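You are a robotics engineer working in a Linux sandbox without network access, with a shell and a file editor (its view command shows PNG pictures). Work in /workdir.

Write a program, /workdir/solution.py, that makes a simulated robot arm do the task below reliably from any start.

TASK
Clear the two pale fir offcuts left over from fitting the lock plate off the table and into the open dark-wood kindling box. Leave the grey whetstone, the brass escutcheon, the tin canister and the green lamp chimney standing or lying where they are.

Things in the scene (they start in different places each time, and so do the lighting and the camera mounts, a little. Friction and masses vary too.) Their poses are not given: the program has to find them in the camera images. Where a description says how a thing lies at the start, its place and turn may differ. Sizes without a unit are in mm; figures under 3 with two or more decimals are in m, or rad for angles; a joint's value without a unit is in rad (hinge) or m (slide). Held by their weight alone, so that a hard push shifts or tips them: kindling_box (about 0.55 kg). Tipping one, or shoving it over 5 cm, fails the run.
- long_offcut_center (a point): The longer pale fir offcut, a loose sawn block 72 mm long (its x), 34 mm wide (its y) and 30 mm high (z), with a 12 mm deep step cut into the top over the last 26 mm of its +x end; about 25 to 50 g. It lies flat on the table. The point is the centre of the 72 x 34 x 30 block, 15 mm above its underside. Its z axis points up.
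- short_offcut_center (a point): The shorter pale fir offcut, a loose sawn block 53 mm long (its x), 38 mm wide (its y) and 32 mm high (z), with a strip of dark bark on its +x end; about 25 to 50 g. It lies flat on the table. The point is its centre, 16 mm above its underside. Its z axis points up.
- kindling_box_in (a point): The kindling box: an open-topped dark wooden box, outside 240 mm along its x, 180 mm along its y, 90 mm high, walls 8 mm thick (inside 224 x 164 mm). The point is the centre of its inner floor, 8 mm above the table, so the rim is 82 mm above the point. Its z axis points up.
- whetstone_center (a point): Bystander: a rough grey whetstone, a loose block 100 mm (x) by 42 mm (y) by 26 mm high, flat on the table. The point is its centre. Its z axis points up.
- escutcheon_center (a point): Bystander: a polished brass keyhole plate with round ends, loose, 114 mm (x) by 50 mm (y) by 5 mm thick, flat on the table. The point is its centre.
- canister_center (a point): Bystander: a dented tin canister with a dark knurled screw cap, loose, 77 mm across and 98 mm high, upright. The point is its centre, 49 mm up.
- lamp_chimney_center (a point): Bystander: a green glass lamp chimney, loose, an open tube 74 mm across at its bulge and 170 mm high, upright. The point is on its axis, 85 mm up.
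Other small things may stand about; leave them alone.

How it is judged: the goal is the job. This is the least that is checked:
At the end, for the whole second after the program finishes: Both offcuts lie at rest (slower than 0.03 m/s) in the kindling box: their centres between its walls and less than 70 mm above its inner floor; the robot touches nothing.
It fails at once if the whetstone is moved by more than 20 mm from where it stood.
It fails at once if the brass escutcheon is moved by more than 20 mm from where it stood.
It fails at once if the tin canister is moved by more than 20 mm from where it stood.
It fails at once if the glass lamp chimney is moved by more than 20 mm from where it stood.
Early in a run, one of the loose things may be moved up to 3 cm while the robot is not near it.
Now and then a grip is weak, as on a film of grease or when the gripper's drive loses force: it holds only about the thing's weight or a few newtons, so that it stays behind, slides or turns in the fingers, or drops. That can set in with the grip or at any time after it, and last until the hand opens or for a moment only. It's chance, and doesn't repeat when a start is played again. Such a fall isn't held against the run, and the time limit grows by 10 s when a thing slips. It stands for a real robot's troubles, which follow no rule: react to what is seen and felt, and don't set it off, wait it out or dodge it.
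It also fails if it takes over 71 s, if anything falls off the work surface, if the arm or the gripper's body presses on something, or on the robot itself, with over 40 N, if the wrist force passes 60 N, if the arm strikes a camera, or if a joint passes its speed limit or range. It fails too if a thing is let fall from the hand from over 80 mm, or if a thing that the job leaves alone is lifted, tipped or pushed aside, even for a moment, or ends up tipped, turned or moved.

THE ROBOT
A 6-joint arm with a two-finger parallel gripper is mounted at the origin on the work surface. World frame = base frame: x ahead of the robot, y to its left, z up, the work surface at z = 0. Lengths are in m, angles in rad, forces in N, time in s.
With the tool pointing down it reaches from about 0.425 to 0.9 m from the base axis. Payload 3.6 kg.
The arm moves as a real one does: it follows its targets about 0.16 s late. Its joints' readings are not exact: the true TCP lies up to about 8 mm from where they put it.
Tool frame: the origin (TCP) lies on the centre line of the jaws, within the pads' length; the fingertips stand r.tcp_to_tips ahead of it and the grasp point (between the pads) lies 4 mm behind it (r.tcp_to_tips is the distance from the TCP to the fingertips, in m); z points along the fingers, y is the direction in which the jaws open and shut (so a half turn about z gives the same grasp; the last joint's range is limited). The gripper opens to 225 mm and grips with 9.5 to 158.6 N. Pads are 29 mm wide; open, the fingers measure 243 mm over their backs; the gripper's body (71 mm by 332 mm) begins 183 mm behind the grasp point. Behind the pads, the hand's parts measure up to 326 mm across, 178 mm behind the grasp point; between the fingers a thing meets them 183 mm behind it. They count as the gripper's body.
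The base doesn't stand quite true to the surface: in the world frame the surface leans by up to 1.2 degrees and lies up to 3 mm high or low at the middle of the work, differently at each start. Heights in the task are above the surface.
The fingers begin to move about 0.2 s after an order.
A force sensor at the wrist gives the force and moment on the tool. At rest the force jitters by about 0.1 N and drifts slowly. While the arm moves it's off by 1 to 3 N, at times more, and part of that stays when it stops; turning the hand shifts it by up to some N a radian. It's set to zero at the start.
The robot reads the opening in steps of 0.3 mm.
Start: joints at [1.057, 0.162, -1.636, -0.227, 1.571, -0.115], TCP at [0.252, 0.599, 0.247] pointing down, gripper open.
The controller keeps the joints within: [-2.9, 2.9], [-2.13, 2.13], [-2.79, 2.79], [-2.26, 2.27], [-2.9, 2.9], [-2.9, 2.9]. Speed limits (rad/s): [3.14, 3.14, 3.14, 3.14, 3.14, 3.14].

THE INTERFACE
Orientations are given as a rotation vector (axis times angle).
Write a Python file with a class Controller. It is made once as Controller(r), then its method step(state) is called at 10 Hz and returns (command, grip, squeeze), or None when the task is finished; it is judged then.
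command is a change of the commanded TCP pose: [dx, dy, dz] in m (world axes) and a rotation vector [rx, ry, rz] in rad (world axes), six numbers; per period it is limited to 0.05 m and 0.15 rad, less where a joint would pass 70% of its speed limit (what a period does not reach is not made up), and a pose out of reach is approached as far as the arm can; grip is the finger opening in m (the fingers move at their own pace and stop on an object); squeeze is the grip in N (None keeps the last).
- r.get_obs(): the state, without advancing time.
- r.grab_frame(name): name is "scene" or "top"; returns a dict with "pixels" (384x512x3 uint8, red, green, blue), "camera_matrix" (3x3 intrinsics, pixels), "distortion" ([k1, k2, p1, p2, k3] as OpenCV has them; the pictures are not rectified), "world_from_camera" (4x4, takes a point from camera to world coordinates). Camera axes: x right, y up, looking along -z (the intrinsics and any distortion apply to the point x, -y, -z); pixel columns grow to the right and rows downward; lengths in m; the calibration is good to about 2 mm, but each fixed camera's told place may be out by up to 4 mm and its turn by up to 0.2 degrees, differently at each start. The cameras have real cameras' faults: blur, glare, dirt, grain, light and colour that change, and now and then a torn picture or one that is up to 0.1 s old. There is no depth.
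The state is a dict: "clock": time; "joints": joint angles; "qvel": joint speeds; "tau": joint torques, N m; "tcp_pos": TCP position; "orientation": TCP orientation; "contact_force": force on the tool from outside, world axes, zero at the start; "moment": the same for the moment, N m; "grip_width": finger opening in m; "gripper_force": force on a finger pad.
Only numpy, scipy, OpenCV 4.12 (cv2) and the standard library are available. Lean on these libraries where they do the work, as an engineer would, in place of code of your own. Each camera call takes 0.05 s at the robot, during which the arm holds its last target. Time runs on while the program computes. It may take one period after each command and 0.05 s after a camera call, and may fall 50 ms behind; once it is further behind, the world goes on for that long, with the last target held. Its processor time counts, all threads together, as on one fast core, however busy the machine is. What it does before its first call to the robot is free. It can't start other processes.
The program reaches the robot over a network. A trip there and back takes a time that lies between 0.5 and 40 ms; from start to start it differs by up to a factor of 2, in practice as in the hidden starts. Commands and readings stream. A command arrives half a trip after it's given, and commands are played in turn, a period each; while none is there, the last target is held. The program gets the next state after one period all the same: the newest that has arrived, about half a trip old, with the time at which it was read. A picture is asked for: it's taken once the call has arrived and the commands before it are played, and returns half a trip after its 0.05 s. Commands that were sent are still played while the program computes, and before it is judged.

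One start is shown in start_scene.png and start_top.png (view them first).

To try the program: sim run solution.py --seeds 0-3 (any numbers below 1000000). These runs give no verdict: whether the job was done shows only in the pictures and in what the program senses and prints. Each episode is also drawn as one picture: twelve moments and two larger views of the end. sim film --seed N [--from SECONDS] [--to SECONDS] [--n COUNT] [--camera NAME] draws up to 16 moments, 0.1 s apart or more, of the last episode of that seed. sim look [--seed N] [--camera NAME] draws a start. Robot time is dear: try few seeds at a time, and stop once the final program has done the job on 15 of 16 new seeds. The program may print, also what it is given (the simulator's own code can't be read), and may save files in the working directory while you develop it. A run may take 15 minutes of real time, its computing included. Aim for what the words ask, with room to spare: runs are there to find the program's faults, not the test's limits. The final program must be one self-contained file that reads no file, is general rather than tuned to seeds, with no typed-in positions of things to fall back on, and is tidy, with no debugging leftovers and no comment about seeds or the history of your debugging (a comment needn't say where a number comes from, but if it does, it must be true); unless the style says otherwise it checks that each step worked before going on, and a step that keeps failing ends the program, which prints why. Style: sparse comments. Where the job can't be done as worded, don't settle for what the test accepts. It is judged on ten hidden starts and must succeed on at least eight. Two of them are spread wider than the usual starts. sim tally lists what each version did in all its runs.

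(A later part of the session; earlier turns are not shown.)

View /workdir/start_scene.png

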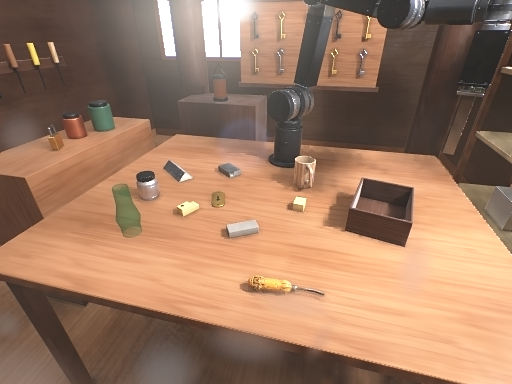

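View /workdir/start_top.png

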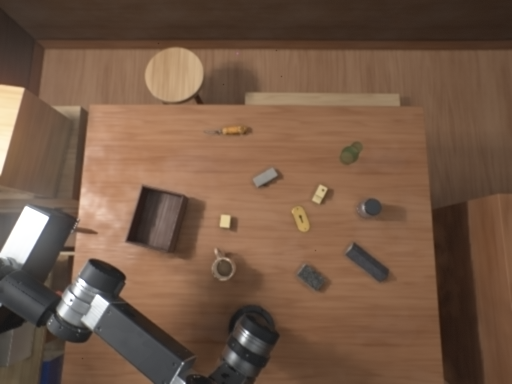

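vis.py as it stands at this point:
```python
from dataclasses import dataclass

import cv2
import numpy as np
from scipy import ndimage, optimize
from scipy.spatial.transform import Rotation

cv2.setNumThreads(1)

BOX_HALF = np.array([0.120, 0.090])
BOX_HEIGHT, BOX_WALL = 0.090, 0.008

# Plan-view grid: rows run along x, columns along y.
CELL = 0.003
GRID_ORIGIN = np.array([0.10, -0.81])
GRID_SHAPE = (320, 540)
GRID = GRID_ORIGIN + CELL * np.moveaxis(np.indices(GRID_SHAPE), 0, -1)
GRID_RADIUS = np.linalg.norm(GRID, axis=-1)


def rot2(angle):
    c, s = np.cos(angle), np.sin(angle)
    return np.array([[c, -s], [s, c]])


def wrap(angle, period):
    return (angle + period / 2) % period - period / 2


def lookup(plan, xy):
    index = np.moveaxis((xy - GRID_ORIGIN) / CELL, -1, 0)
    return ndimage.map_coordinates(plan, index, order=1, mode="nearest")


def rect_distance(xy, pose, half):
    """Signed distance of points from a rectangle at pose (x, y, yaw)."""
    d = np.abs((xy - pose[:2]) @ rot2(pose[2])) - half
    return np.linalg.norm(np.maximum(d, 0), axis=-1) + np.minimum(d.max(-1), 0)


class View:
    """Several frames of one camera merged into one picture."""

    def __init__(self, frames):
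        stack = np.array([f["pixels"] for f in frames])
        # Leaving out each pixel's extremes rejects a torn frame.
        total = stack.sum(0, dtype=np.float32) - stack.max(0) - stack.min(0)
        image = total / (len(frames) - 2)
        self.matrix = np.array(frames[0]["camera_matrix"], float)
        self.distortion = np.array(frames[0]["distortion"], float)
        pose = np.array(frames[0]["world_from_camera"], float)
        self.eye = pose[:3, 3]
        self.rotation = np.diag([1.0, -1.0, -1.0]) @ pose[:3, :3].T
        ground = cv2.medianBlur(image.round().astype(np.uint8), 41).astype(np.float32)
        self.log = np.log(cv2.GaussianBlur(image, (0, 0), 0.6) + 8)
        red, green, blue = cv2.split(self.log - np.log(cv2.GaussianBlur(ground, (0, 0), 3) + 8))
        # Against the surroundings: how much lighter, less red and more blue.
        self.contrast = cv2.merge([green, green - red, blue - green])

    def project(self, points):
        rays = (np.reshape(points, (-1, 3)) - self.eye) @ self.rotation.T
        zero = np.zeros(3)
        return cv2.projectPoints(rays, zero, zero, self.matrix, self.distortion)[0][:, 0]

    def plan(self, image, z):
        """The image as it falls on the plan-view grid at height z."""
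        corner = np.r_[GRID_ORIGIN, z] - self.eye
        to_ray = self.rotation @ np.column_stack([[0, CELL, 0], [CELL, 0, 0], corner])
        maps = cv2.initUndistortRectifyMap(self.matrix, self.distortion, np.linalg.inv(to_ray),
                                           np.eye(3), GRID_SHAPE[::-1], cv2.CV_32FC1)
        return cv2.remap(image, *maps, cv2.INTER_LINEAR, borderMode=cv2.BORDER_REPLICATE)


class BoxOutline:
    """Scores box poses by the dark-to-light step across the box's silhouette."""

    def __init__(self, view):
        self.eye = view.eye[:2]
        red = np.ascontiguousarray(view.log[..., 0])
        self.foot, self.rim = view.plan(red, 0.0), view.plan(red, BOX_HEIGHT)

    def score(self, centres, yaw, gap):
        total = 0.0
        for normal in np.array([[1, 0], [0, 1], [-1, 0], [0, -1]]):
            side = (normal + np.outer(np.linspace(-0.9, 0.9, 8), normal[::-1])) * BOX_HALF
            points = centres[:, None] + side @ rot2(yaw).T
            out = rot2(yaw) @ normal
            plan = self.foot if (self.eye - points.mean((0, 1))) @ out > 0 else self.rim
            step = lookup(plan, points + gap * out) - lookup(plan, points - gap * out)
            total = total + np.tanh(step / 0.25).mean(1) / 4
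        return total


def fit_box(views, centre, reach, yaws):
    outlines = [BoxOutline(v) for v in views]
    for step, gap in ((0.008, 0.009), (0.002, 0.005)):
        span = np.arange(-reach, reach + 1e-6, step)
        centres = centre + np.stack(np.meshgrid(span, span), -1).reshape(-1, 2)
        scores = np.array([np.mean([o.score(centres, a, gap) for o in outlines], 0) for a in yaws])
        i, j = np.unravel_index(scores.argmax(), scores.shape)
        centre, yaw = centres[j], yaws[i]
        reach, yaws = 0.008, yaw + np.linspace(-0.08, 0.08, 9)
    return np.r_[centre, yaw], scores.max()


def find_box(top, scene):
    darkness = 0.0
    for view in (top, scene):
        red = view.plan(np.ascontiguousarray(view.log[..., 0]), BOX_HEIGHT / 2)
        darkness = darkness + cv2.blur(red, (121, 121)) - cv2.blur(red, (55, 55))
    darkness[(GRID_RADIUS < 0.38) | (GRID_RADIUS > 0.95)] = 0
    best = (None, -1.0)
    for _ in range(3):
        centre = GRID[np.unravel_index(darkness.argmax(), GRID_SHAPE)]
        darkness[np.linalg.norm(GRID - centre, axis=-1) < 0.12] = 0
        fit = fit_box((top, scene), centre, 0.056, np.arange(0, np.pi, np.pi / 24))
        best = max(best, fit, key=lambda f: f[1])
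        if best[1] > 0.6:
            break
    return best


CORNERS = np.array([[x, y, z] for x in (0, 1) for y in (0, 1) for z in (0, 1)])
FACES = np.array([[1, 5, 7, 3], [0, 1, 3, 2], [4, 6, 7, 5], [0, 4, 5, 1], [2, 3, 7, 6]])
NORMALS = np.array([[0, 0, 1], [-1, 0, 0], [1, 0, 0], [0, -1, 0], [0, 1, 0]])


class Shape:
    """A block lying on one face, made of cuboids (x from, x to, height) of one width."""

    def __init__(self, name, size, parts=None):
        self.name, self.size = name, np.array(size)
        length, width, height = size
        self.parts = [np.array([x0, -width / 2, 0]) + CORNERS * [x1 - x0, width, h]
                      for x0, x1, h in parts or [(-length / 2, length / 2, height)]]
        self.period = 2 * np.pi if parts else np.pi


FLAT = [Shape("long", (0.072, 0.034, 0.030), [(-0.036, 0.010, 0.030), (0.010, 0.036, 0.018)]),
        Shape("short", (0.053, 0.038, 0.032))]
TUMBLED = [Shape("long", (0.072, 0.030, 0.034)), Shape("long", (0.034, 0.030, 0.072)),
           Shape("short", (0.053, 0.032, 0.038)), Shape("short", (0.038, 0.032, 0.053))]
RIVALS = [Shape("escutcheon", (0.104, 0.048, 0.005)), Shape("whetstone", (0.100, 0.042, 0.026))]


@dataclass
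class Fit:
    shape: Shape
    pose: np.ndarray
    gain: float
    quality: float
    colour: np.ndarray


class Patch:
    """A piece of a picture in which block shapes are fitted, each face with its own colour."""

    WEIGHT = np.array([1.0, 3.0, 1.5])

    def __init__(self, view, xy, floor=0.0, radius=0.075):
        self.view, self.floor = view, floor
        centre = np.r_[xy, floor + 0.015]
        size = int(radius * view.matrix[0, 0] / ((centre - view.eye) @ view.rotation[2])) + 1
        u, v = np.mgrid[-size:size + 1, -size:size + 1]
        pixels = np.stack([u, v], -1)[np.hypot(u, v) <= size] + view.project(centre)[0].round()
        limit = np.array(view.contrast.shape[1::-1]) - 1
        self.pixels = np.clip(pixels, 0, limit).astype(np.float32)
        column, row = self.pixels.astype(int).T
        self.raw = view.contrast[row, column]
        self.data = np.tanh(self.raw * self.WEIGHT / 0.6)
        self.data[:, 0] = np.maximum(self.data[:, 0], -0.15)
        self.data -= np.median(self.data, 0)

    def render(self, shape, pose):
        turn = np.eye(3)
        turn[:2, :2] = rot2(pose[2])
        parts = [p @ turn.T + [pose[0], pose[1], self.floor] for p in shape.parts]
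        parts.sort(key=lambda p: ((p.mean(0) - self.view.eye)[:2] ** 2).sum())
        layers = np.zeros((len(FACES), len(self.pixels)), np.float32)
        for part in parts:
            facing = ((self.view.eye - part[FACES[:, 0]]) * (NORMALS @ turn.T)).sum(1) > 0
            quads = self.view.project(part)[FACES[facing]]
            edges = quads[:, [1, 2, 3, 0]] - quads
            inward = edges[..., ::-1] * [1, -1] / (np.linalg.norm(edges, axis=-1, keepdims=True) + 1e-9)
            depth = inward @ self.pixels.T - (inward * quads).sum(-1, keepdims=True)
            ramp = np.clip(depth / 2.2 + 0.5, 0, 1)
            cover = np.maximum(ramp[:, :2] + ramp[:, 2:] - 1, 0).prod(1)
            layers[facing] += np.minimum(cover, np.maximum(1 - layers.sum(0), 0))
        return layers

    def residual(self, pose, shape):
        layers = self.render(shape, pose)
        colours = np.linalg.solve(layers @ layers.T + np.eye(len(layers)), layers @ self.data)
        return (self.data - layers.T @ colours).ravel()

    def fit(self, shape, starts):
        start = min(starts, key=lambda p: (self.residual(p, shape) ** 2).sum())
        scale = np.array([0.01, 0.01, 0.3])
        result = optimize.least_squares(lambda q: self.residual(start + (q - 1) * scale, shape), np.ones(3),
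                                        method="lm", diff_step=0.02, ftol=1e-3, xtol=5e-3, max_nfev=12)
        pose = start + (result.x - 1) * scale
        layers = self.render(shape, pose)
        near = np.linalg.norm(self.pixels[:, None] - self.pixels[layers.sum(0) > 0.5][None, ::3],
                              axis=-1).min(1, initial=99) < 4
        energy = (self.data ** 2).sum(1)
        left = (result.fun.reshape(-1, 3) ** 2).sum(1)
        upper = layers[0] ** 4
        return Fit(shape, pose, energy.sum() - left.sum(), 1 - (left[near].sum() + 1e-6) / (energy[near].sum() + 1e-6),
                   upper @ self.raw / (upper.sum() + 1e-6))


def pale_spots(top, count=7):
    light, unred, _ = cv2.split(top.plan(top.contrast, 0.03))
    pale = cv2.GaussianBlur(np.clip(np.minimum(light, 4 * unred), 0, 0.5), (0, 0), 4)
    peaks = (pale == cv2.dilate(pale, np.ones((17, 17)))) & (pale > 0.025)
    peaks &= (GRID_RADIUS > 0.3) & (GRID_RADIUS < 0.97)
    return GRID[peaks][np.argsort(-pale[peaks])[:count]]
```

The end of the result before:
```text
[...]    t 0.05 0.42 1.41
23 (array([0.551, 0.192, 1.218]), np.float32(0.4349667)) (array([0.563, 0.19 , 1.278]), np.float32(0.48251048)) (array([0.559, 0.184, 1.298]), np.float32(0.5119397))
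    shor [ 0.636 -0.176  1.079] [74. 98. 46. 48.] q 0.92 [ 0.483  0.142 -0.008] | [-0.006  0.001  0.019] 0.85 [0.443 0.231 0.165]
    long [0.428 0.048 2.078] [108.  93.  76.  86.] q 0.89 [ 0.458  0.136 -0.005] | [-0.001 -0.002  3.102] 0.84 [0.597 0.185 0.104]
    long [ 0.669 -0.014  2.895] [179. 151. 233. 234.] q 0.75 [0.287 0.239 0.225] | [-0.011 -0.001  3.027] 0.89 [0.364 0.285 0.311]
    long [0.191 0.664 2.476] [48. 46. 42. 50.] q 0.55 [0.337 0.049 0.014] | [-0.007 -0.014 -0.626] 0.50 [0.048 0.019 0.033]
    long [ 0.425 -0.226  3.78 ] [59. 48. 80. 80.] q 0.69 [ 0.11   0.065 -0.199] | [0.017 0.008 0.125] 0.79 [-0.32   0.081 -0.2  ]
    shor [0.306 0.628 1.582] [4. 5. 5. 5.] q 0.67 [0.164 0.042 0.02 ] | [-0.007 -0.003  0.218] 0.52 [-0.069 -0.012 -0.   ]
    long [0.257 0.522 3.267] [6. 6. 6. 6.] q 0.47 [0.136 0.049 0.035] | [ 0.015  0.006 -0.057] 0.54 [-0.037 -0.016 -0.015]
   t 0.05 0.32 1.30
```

```bash
cd /workdir; cat > t2.py <<'E'
import pickle,time,sys
from vis import *
def drawbox(im,v,pose,k,col):
    c=np.array([[1,1],[1,-1],[-1,-1],[-1,1]])*BOX_HALF@rot2(pose[2]).T+pose[:2]
    for z in (0,BOX_HEIGHT):
        p=(v.project(np.c_[c,np.full(4,z)])+.5)*k-.5
        cv2.polylines(im,[(p*16).astype(np.int32)],True,col,1,cv2.LINE_AA,4)
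rows=[]
for s in map(int,sys.argv[1:]):
    fr,_=pickle.load(open(f'data/s{s}.pkl','rb'))
    top,scene=View(fr['top']),View(fr['scene'])
    box=find_box(top,scene);print(s,box)
    for v,c in((top,'top'),(scene,'scene')):
        k=4 if c=='top' else 3
        im=cv2.resize(fr[c][0]['pixels'][:,:,::-1],None,fx=k,fy=k,interpolation=cv2.INTER_CUBIC)
        drawbox(im,v,box[0],k,(0,255,0))
        u=v.project(np.r_[box[0][:2],.04])[0]*k
        rows.append(cv2.getRectSubPix(im,(440,440),tuple(u)))
cv2.imwrite('pics/a.png',np.vstack([np.hstack(rows[i:i+4]) for i in range(0,len(rows),4)]))
E
python3 t2.py 1 2 7 8 13 16
```

View /workdir/pics/a.png

```text
1 (array([0.572     , 0.416     , 0.35269908]), np.float32(0.57786125))
2 (array([0.517     , 0.333     , 1.34899694]), np.float32(0.47562307))
7 (array([0.478     , 0.296     , 1.45989663]), np.float32(0.45906863))
8 (array([0.4       , 0.44      , 0.20179939]), np.float32(0.6933772))
13 (array([0.566     , 0.292     , 1.38899694]), np.float32(0.39453042))
16 (array([0.641     , 0.263     , 2.99069296]), np.float32(0.53554213))
```

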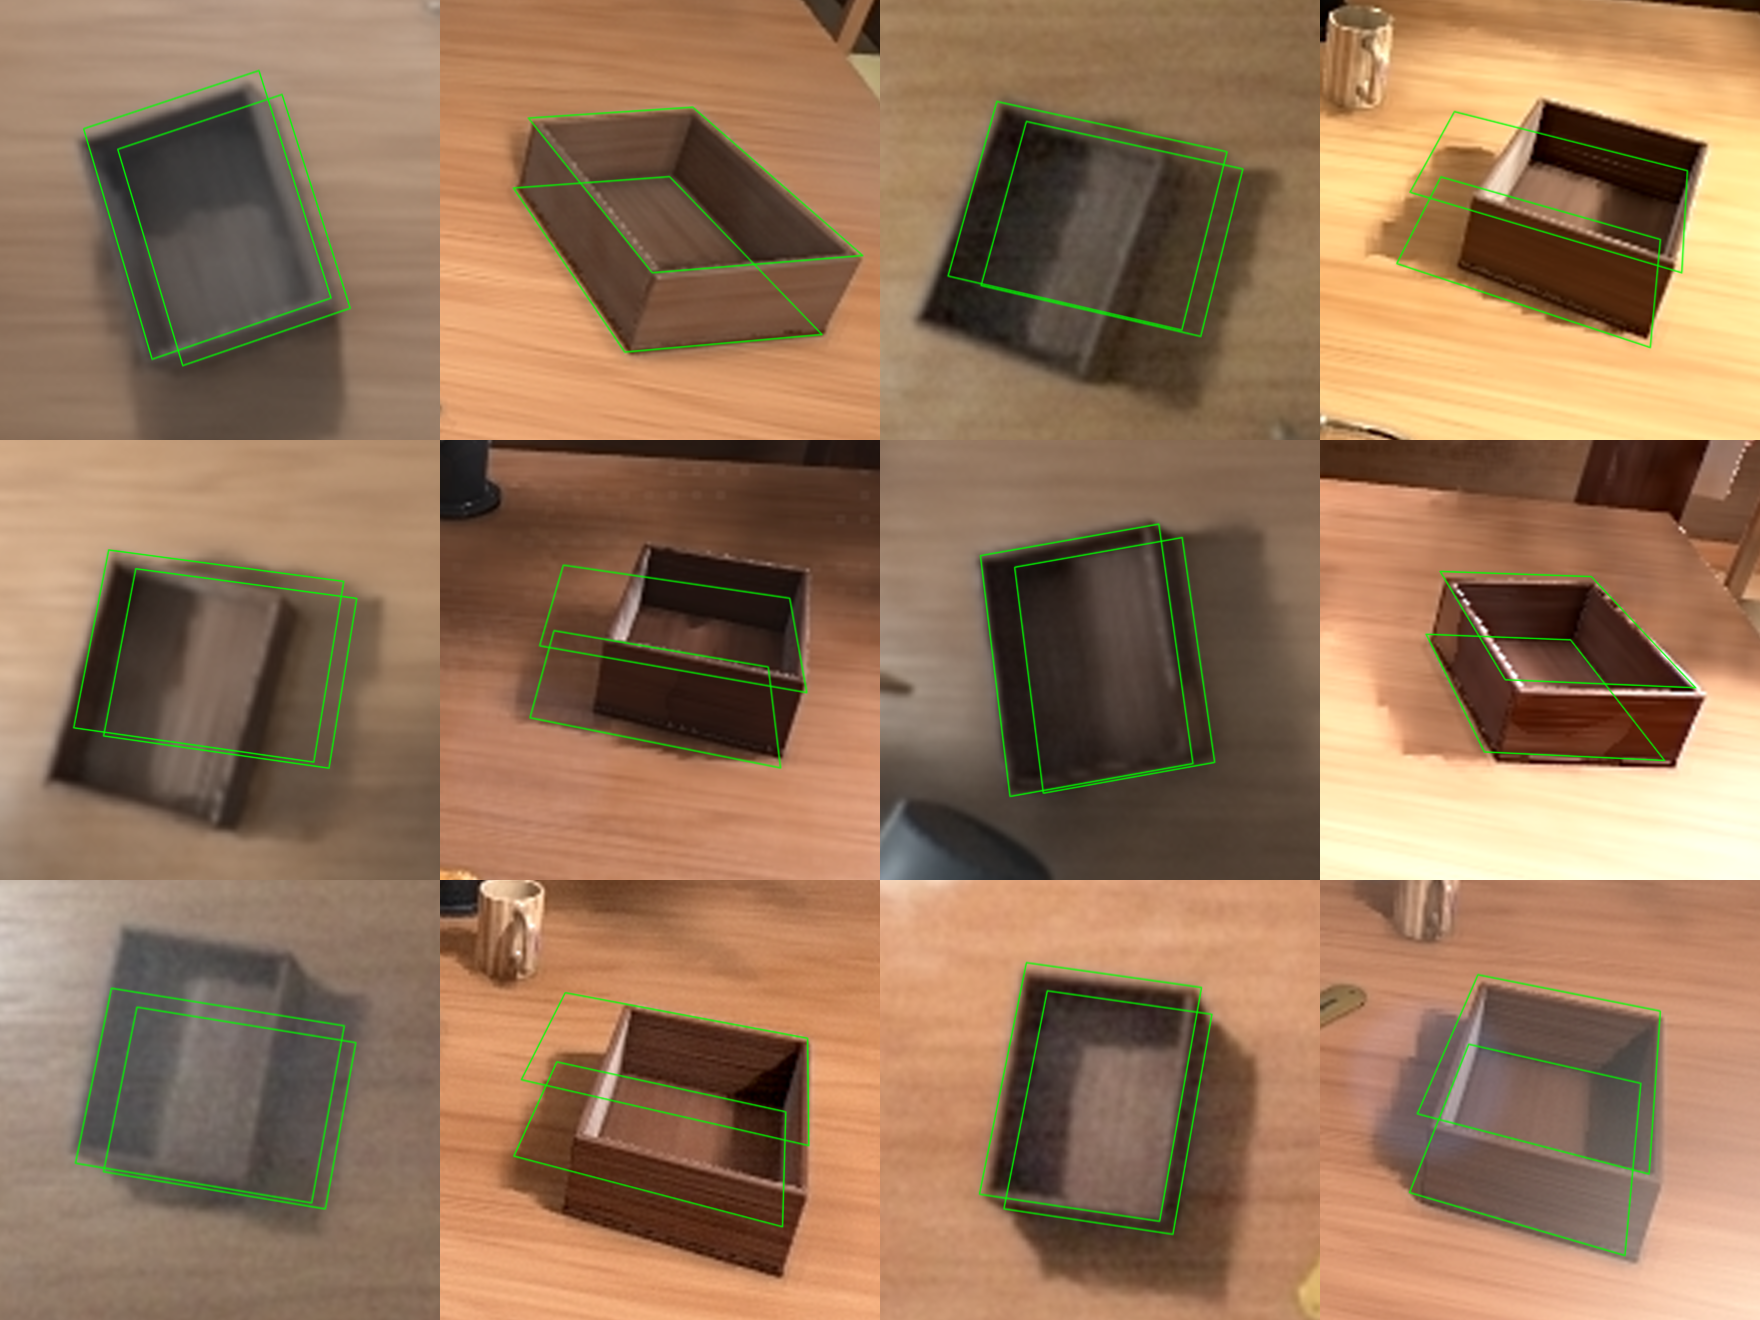

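```bash
cd /workdir; python3 - <<'E'
s=open('vis.py').read()
a=s.index('class BoxOutline');b=s.index('CORNERS =')
s=s[:a]+'''class BoxOutline:
    """Scores box poses by the dark-to-light step across the box's silhouette."""

    def __init__(self, view):
        self.eye = view.eye[:2]
        red = np.ascontiguousarray(view.log[..., 0])
        self.rim_and_foot = np.stack([view.plan(red, BOX_HEIGHT), view.plan(red, 0.0)]).ravel()

    def score(self, centres, yaw, gap):
        def flat(xy):
            return (xy / CELL).round().astype(int) @ [GRID_SHAPE[1], 1]

        total, base = 0.0, flat(centres - GRID_ORIGIN)
        for normal in np.array([[1, 0], [0, 1], [-1, 0], [0, -1]]):
            side = (normal + np.outer(np.linspace(-0.88, 0.88, 7), normal[::-1])) * BOX_HALF @ rot2(yaw).T
            out = rot2(yaw) @ normal
            shows_foot = (self.eye - centres - side.mean(0)) @ out > 0
            index = base + shows_foot * GRID_RADIUS.size
            outer, inner = (self.rim_and_foot.take(index + flat(side + d * out)[:, None], mode="clip")
                            for d in (gap, -gap))
            total = total + np.tanh((outer - inner) / 0.2).mean(0) / 4
        return total

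    def refine(self, pose, reach):
        span = np.arange(-reach, reach + 1e-6, CELL)
        centres = pose[:2] + np.stack(np.meshgrid(span, span), -1).reshape(-1, 2)
        yaws = pose[2] + np.linspace(-0.15, 0.15, 11)
        scores = np.array([self.score(centres, a, 0.005) + self.score(centres, a, 0.009) for a in yaws]) / 2
        i, j = np.unravel_index(scores.argmax(), scores.shape)
        return np.r_[centres[j], yaws[i]], scores.max()


def find_box(top, scene):
    """The box's pose, and a score that is 1 for a perfect outline in both cameras."""
    outlines = [BoxOutline(top), BoxOutline(scene)]
    centres = GRID[::4, ::4].reshape(-1, 2)
    radius = np.linalg.norm(centres, axis=1)
    centres = centres[(radius > 0.3) & (radius < 0.92) & (centres[:, 0] > 0.22) & (np.abs(centres[:, 1]) < 0.64)]
    yaws = np.arange(0, np.pi, np.pi / 20)
    scores = np.array([sum(o.score(centres, a, 0.014) for o in outlines) for a in yaws])
    found = []
    for _ in range(4):
        i, j = np.unravel_index(scores.argmax(), scores.shape)
        scores[np.ix_(np.abs(wrap(yaws - yaws[i], np.pi)) < 0.4,
                      np.linalg.norm(centres - centres[j], axis=1) < 0.03)] = -np.inf
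        poses, values = zip(*(o.refine(np.r_[centres[j], yaws[i]], 0.018) for o in outlines))
        found.append((np.mean(poses, 0), np.mean(values)))
    return max(found, key=lambda f: f[1])


'''+s[b:]
s+='''

def obstacle_map(top, scene):
    light, unred, blue = cv2.split(top.plan(top.contrast, 0.0))
    return light, unred, blue
'''
open('vis.py','w').write(s)
E
python3 t2.py $(seq 0 23); python3 - <<'E'
import cv2,pickle,numpy as np
im=cv2.imread('/workdir/pics/a.png'); h=im.shape[0]//2
cv2.imwrite('/workdir/pics/a.png',cv2.resize(np.hstack([im[:h],im[h:]]),None,fx=.55,fy=.55,interpolation=cv2.INTER_AREA))
from vis import *
ims=[]
for s in range(24):
    fr,_=pickle.load(open(f'data/s{s}.pkl','rb'))
    top=View(fr['top'])
    l,a,b=cv2.split(top.plan(top.contrast,0.0))
    st=np.hypot(np.maximum(a,0)/0.1,np.minimum(b,0)/0.14)
    st=cv2.GaussianBlur(st,(0,0),1)
    peak=cv2.dilate(st,np.ones((11,11)))
    m=(st>0.4)&(st>0.45*peak)
    n,lab=cv2.connectedComponents(m.astype(np.uint8))
    keep=np.unique(lab[(st>0.7)&m]); m2=np.isin(lab,keep)&m
    im=(np.exp(top.plan(top.log,0.0))-8).clip(0,255).astype(np.uint8)[:,:,::-1].copy()
    cv2.drawContours(im,cv2.findContours(m.astype(np.uint8),cv2.RETR_LIST,1)[0],-1,(255,0,0),1)
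    cv2.drawContours(im,cv2.findContours(m2.astype(np.uint8),cv2.RETR_LIST,1)[0],-1,(0,0,255),1)
    ims.append(im[30:250,90:420][::-1,::-1])
cv2.imwrite('pics/b.png',cv2.resize(np.vstack([np.hstack(ims[i:i+4]) for i in range(0,24,4)]),None,fx=1.4,fy=1.4))
E
```

View /workdir/pics/a.png

View /workdir/pics/b.png

```text
0 (array([0.568     , 0.237     , 2.75243339]), np.float32(0.718117))
1 (array([0.5665    , 0.417     , 0.37415927]), np.float32(0.87775683))
2 (array([0.487     , 0.3735    , 2.82743339]), np.float32(0.8461007))
3 (array([0.5635, 0.2505, 0.03  ]), np.float32(0.8126243))
4 (array([0.517     , 0.2625    , 2.81243339]), np.float32(0.7974117))
5 (array([0.5395    , 0.3915    , 2.97743339]), np.float32(0.7704087))
6 (array([ 0.652,  0.195, -0.105]), np.float32(0.8156704))
7 (array([0.4405    , 0.3375    , 2.93951302]), np.float32(0.8732083))
8 (array([0.4105    , 0.441     , 0.24707963]), np.float32(0.92534506))
9 (array([0.592     , 0.303     , 0.21707963]), np.float32(0.90900546))
10 (array([0.5635    , 0.2925    , 2.85743339]), np.float32(0.87840194))
11 (array([0.6115    , 0.2805    , 2.74535376]), np.float32(0.77392197))
12 (array([0.5275    , 0.3135    , 2.85743339]), np.float32(0.6986164))
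13 (array([0.5995    , 0.3105    , 2.88743339]), np.float32(0.7400259))
14 (array([0.5995    , 0.327     , 0.29915927]), np.float32(0.78736335))
15 (array([0.445     , 0.354     , 2.76743339]), np.float32(0.88231903))
16 (array([0.643     , 0.2625    , 2.99951302]), np.float32(0.8585013))
17 (array([ 0.6685,  0.147 , -0.09  ]), np.float32(0.7078972))
18 (array([0.4405    , 0.285     , 2.78243339]), np.float32(0.7343285))
19 (array([0.52      , 0.345     , 2.79035376]), np.float32(0.8810377))
20 (array([0.4525, 0.294 , 0.    ]), np.float32(0.84230745))
21 (array([0.5905    , 0.264     , 2.79743339]), np.float32(0.868322))
22 (array([0.5335    , 0.309     , 0.12707963]), np.float32(0.82126343))
23 (array([0.5995    , 0.219     , 2.85743339]), np.float32(0.7764127))
```

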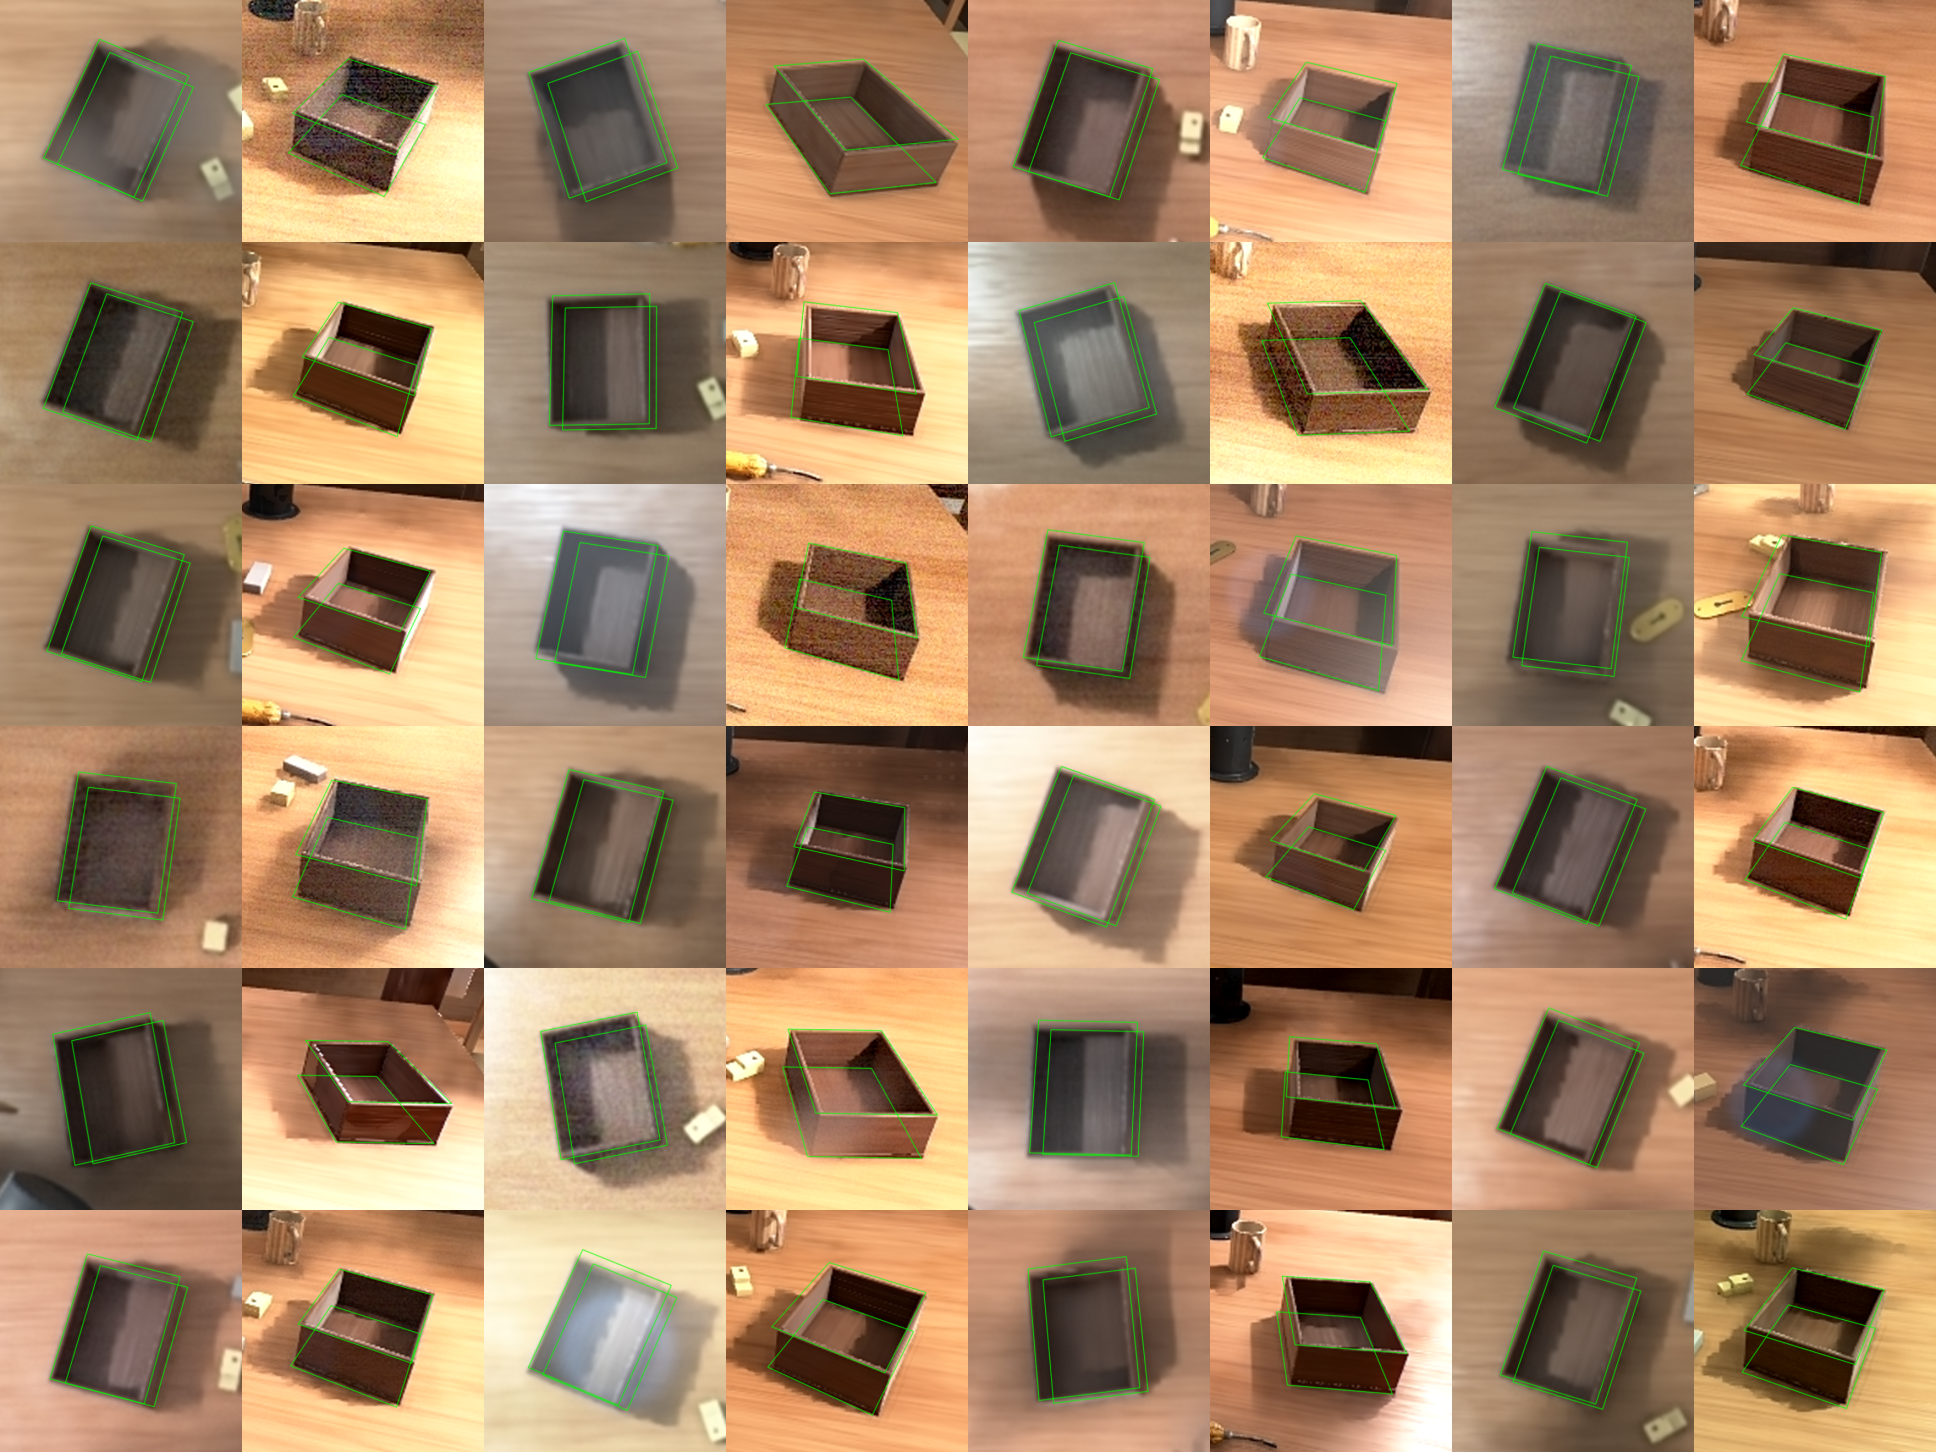

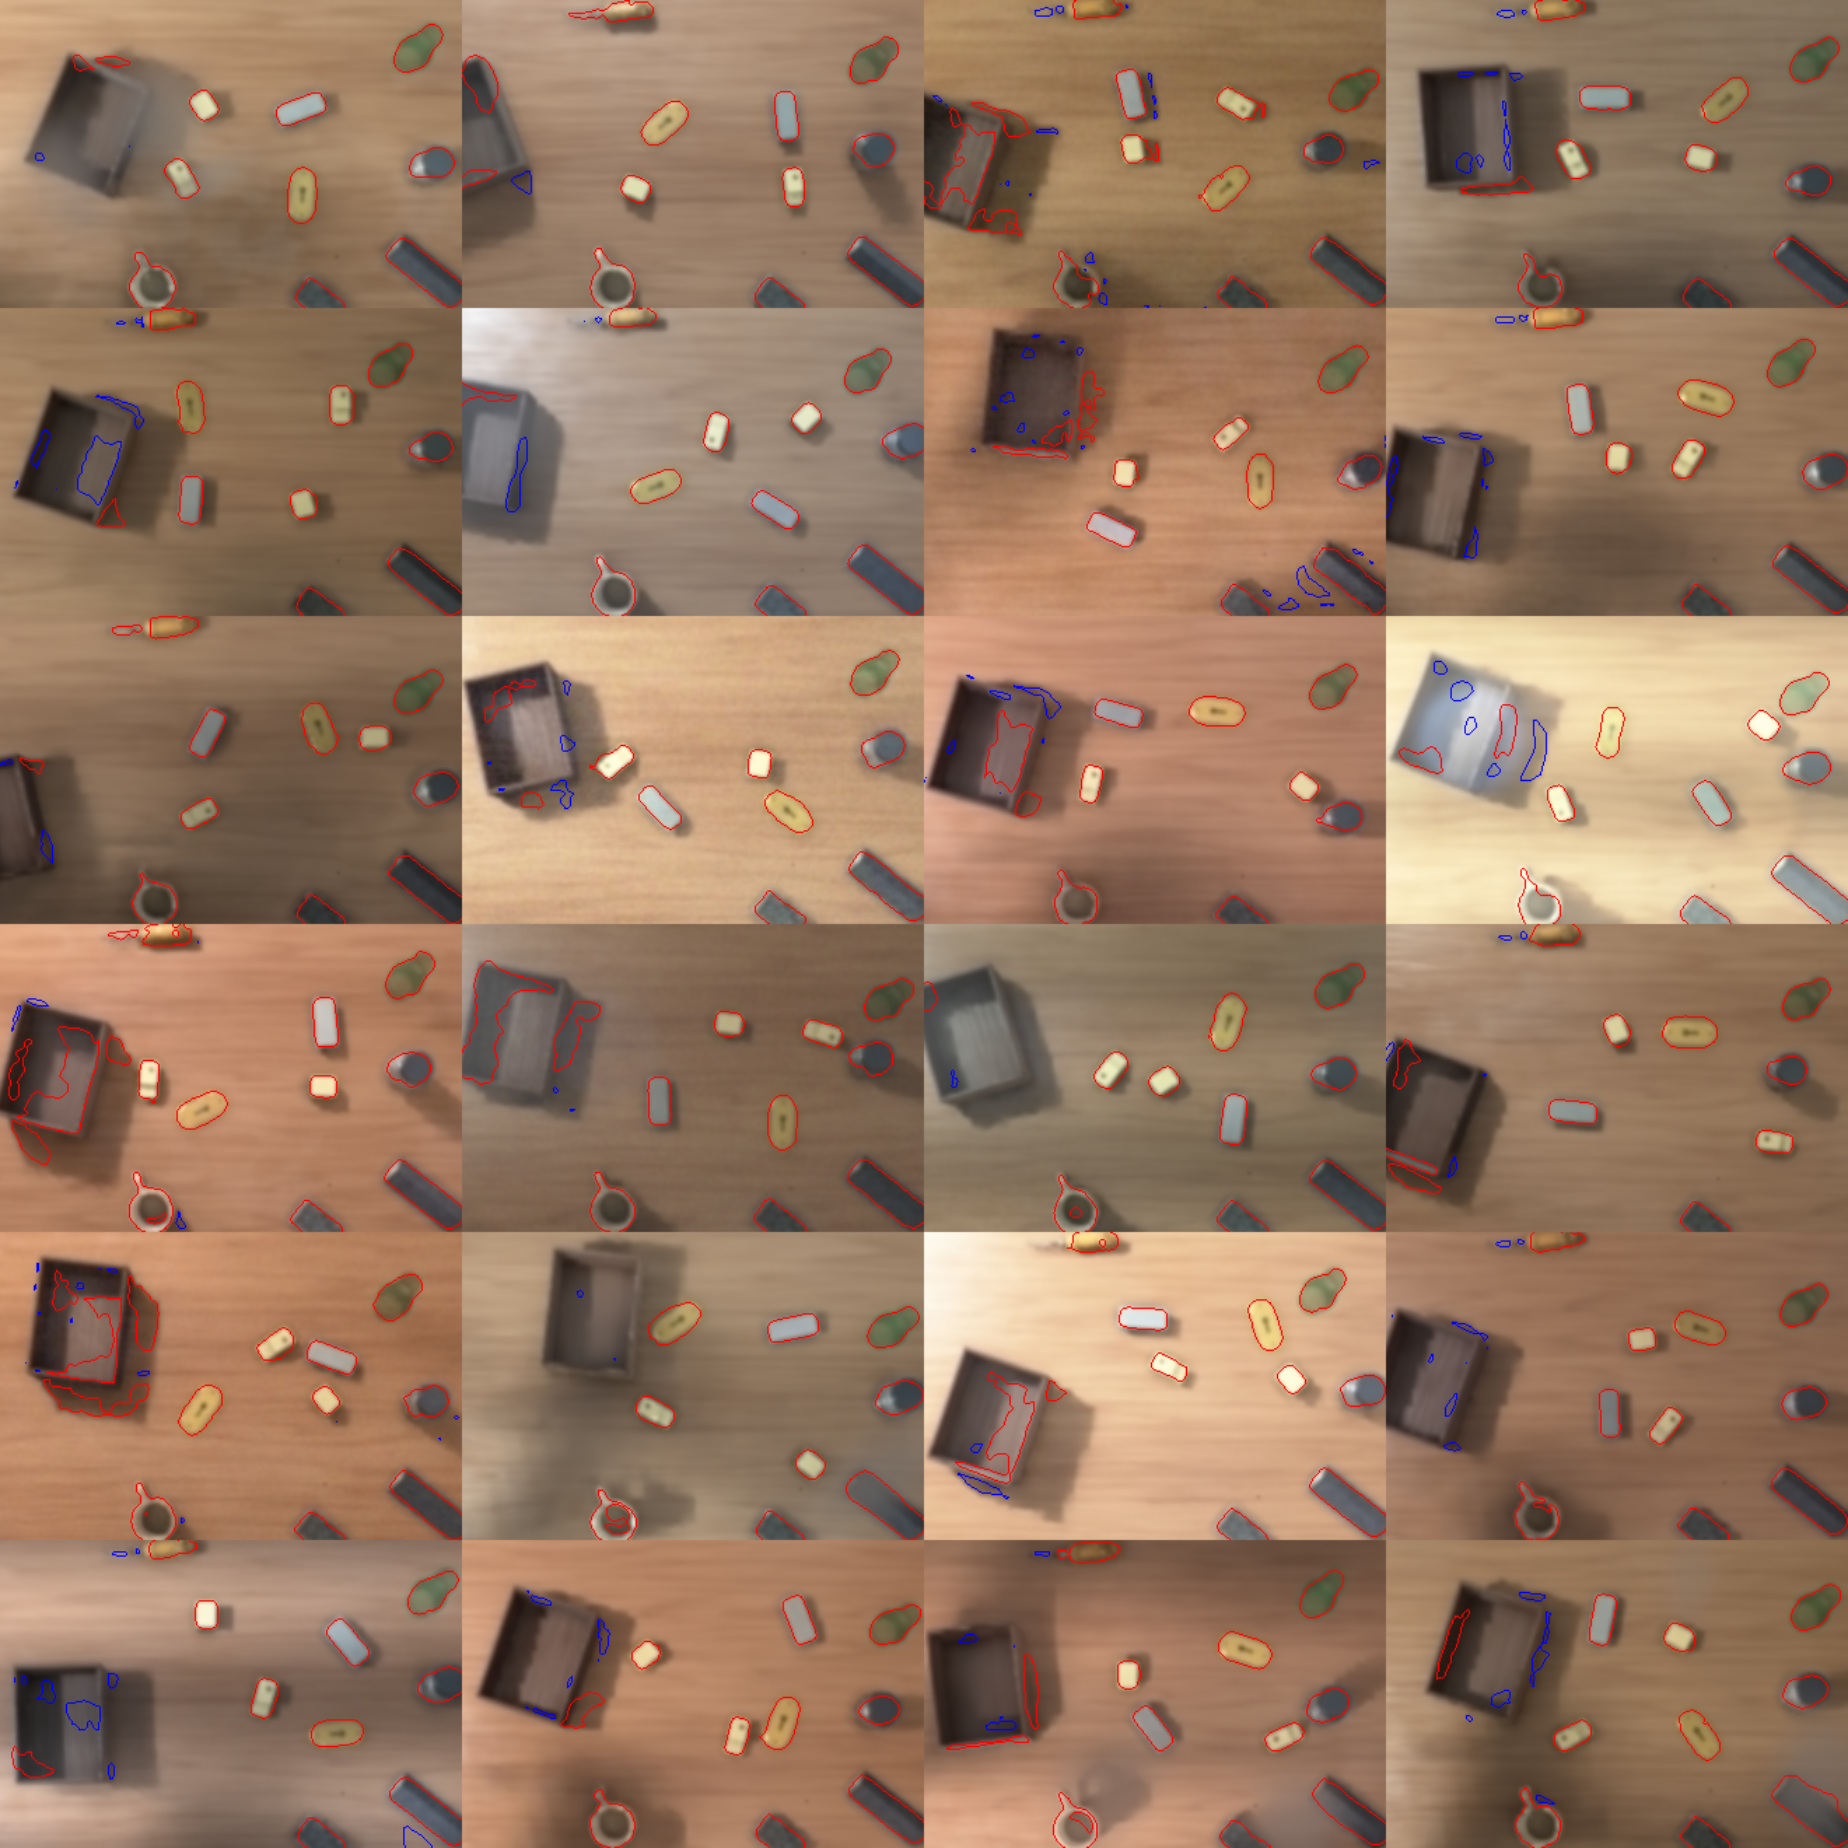

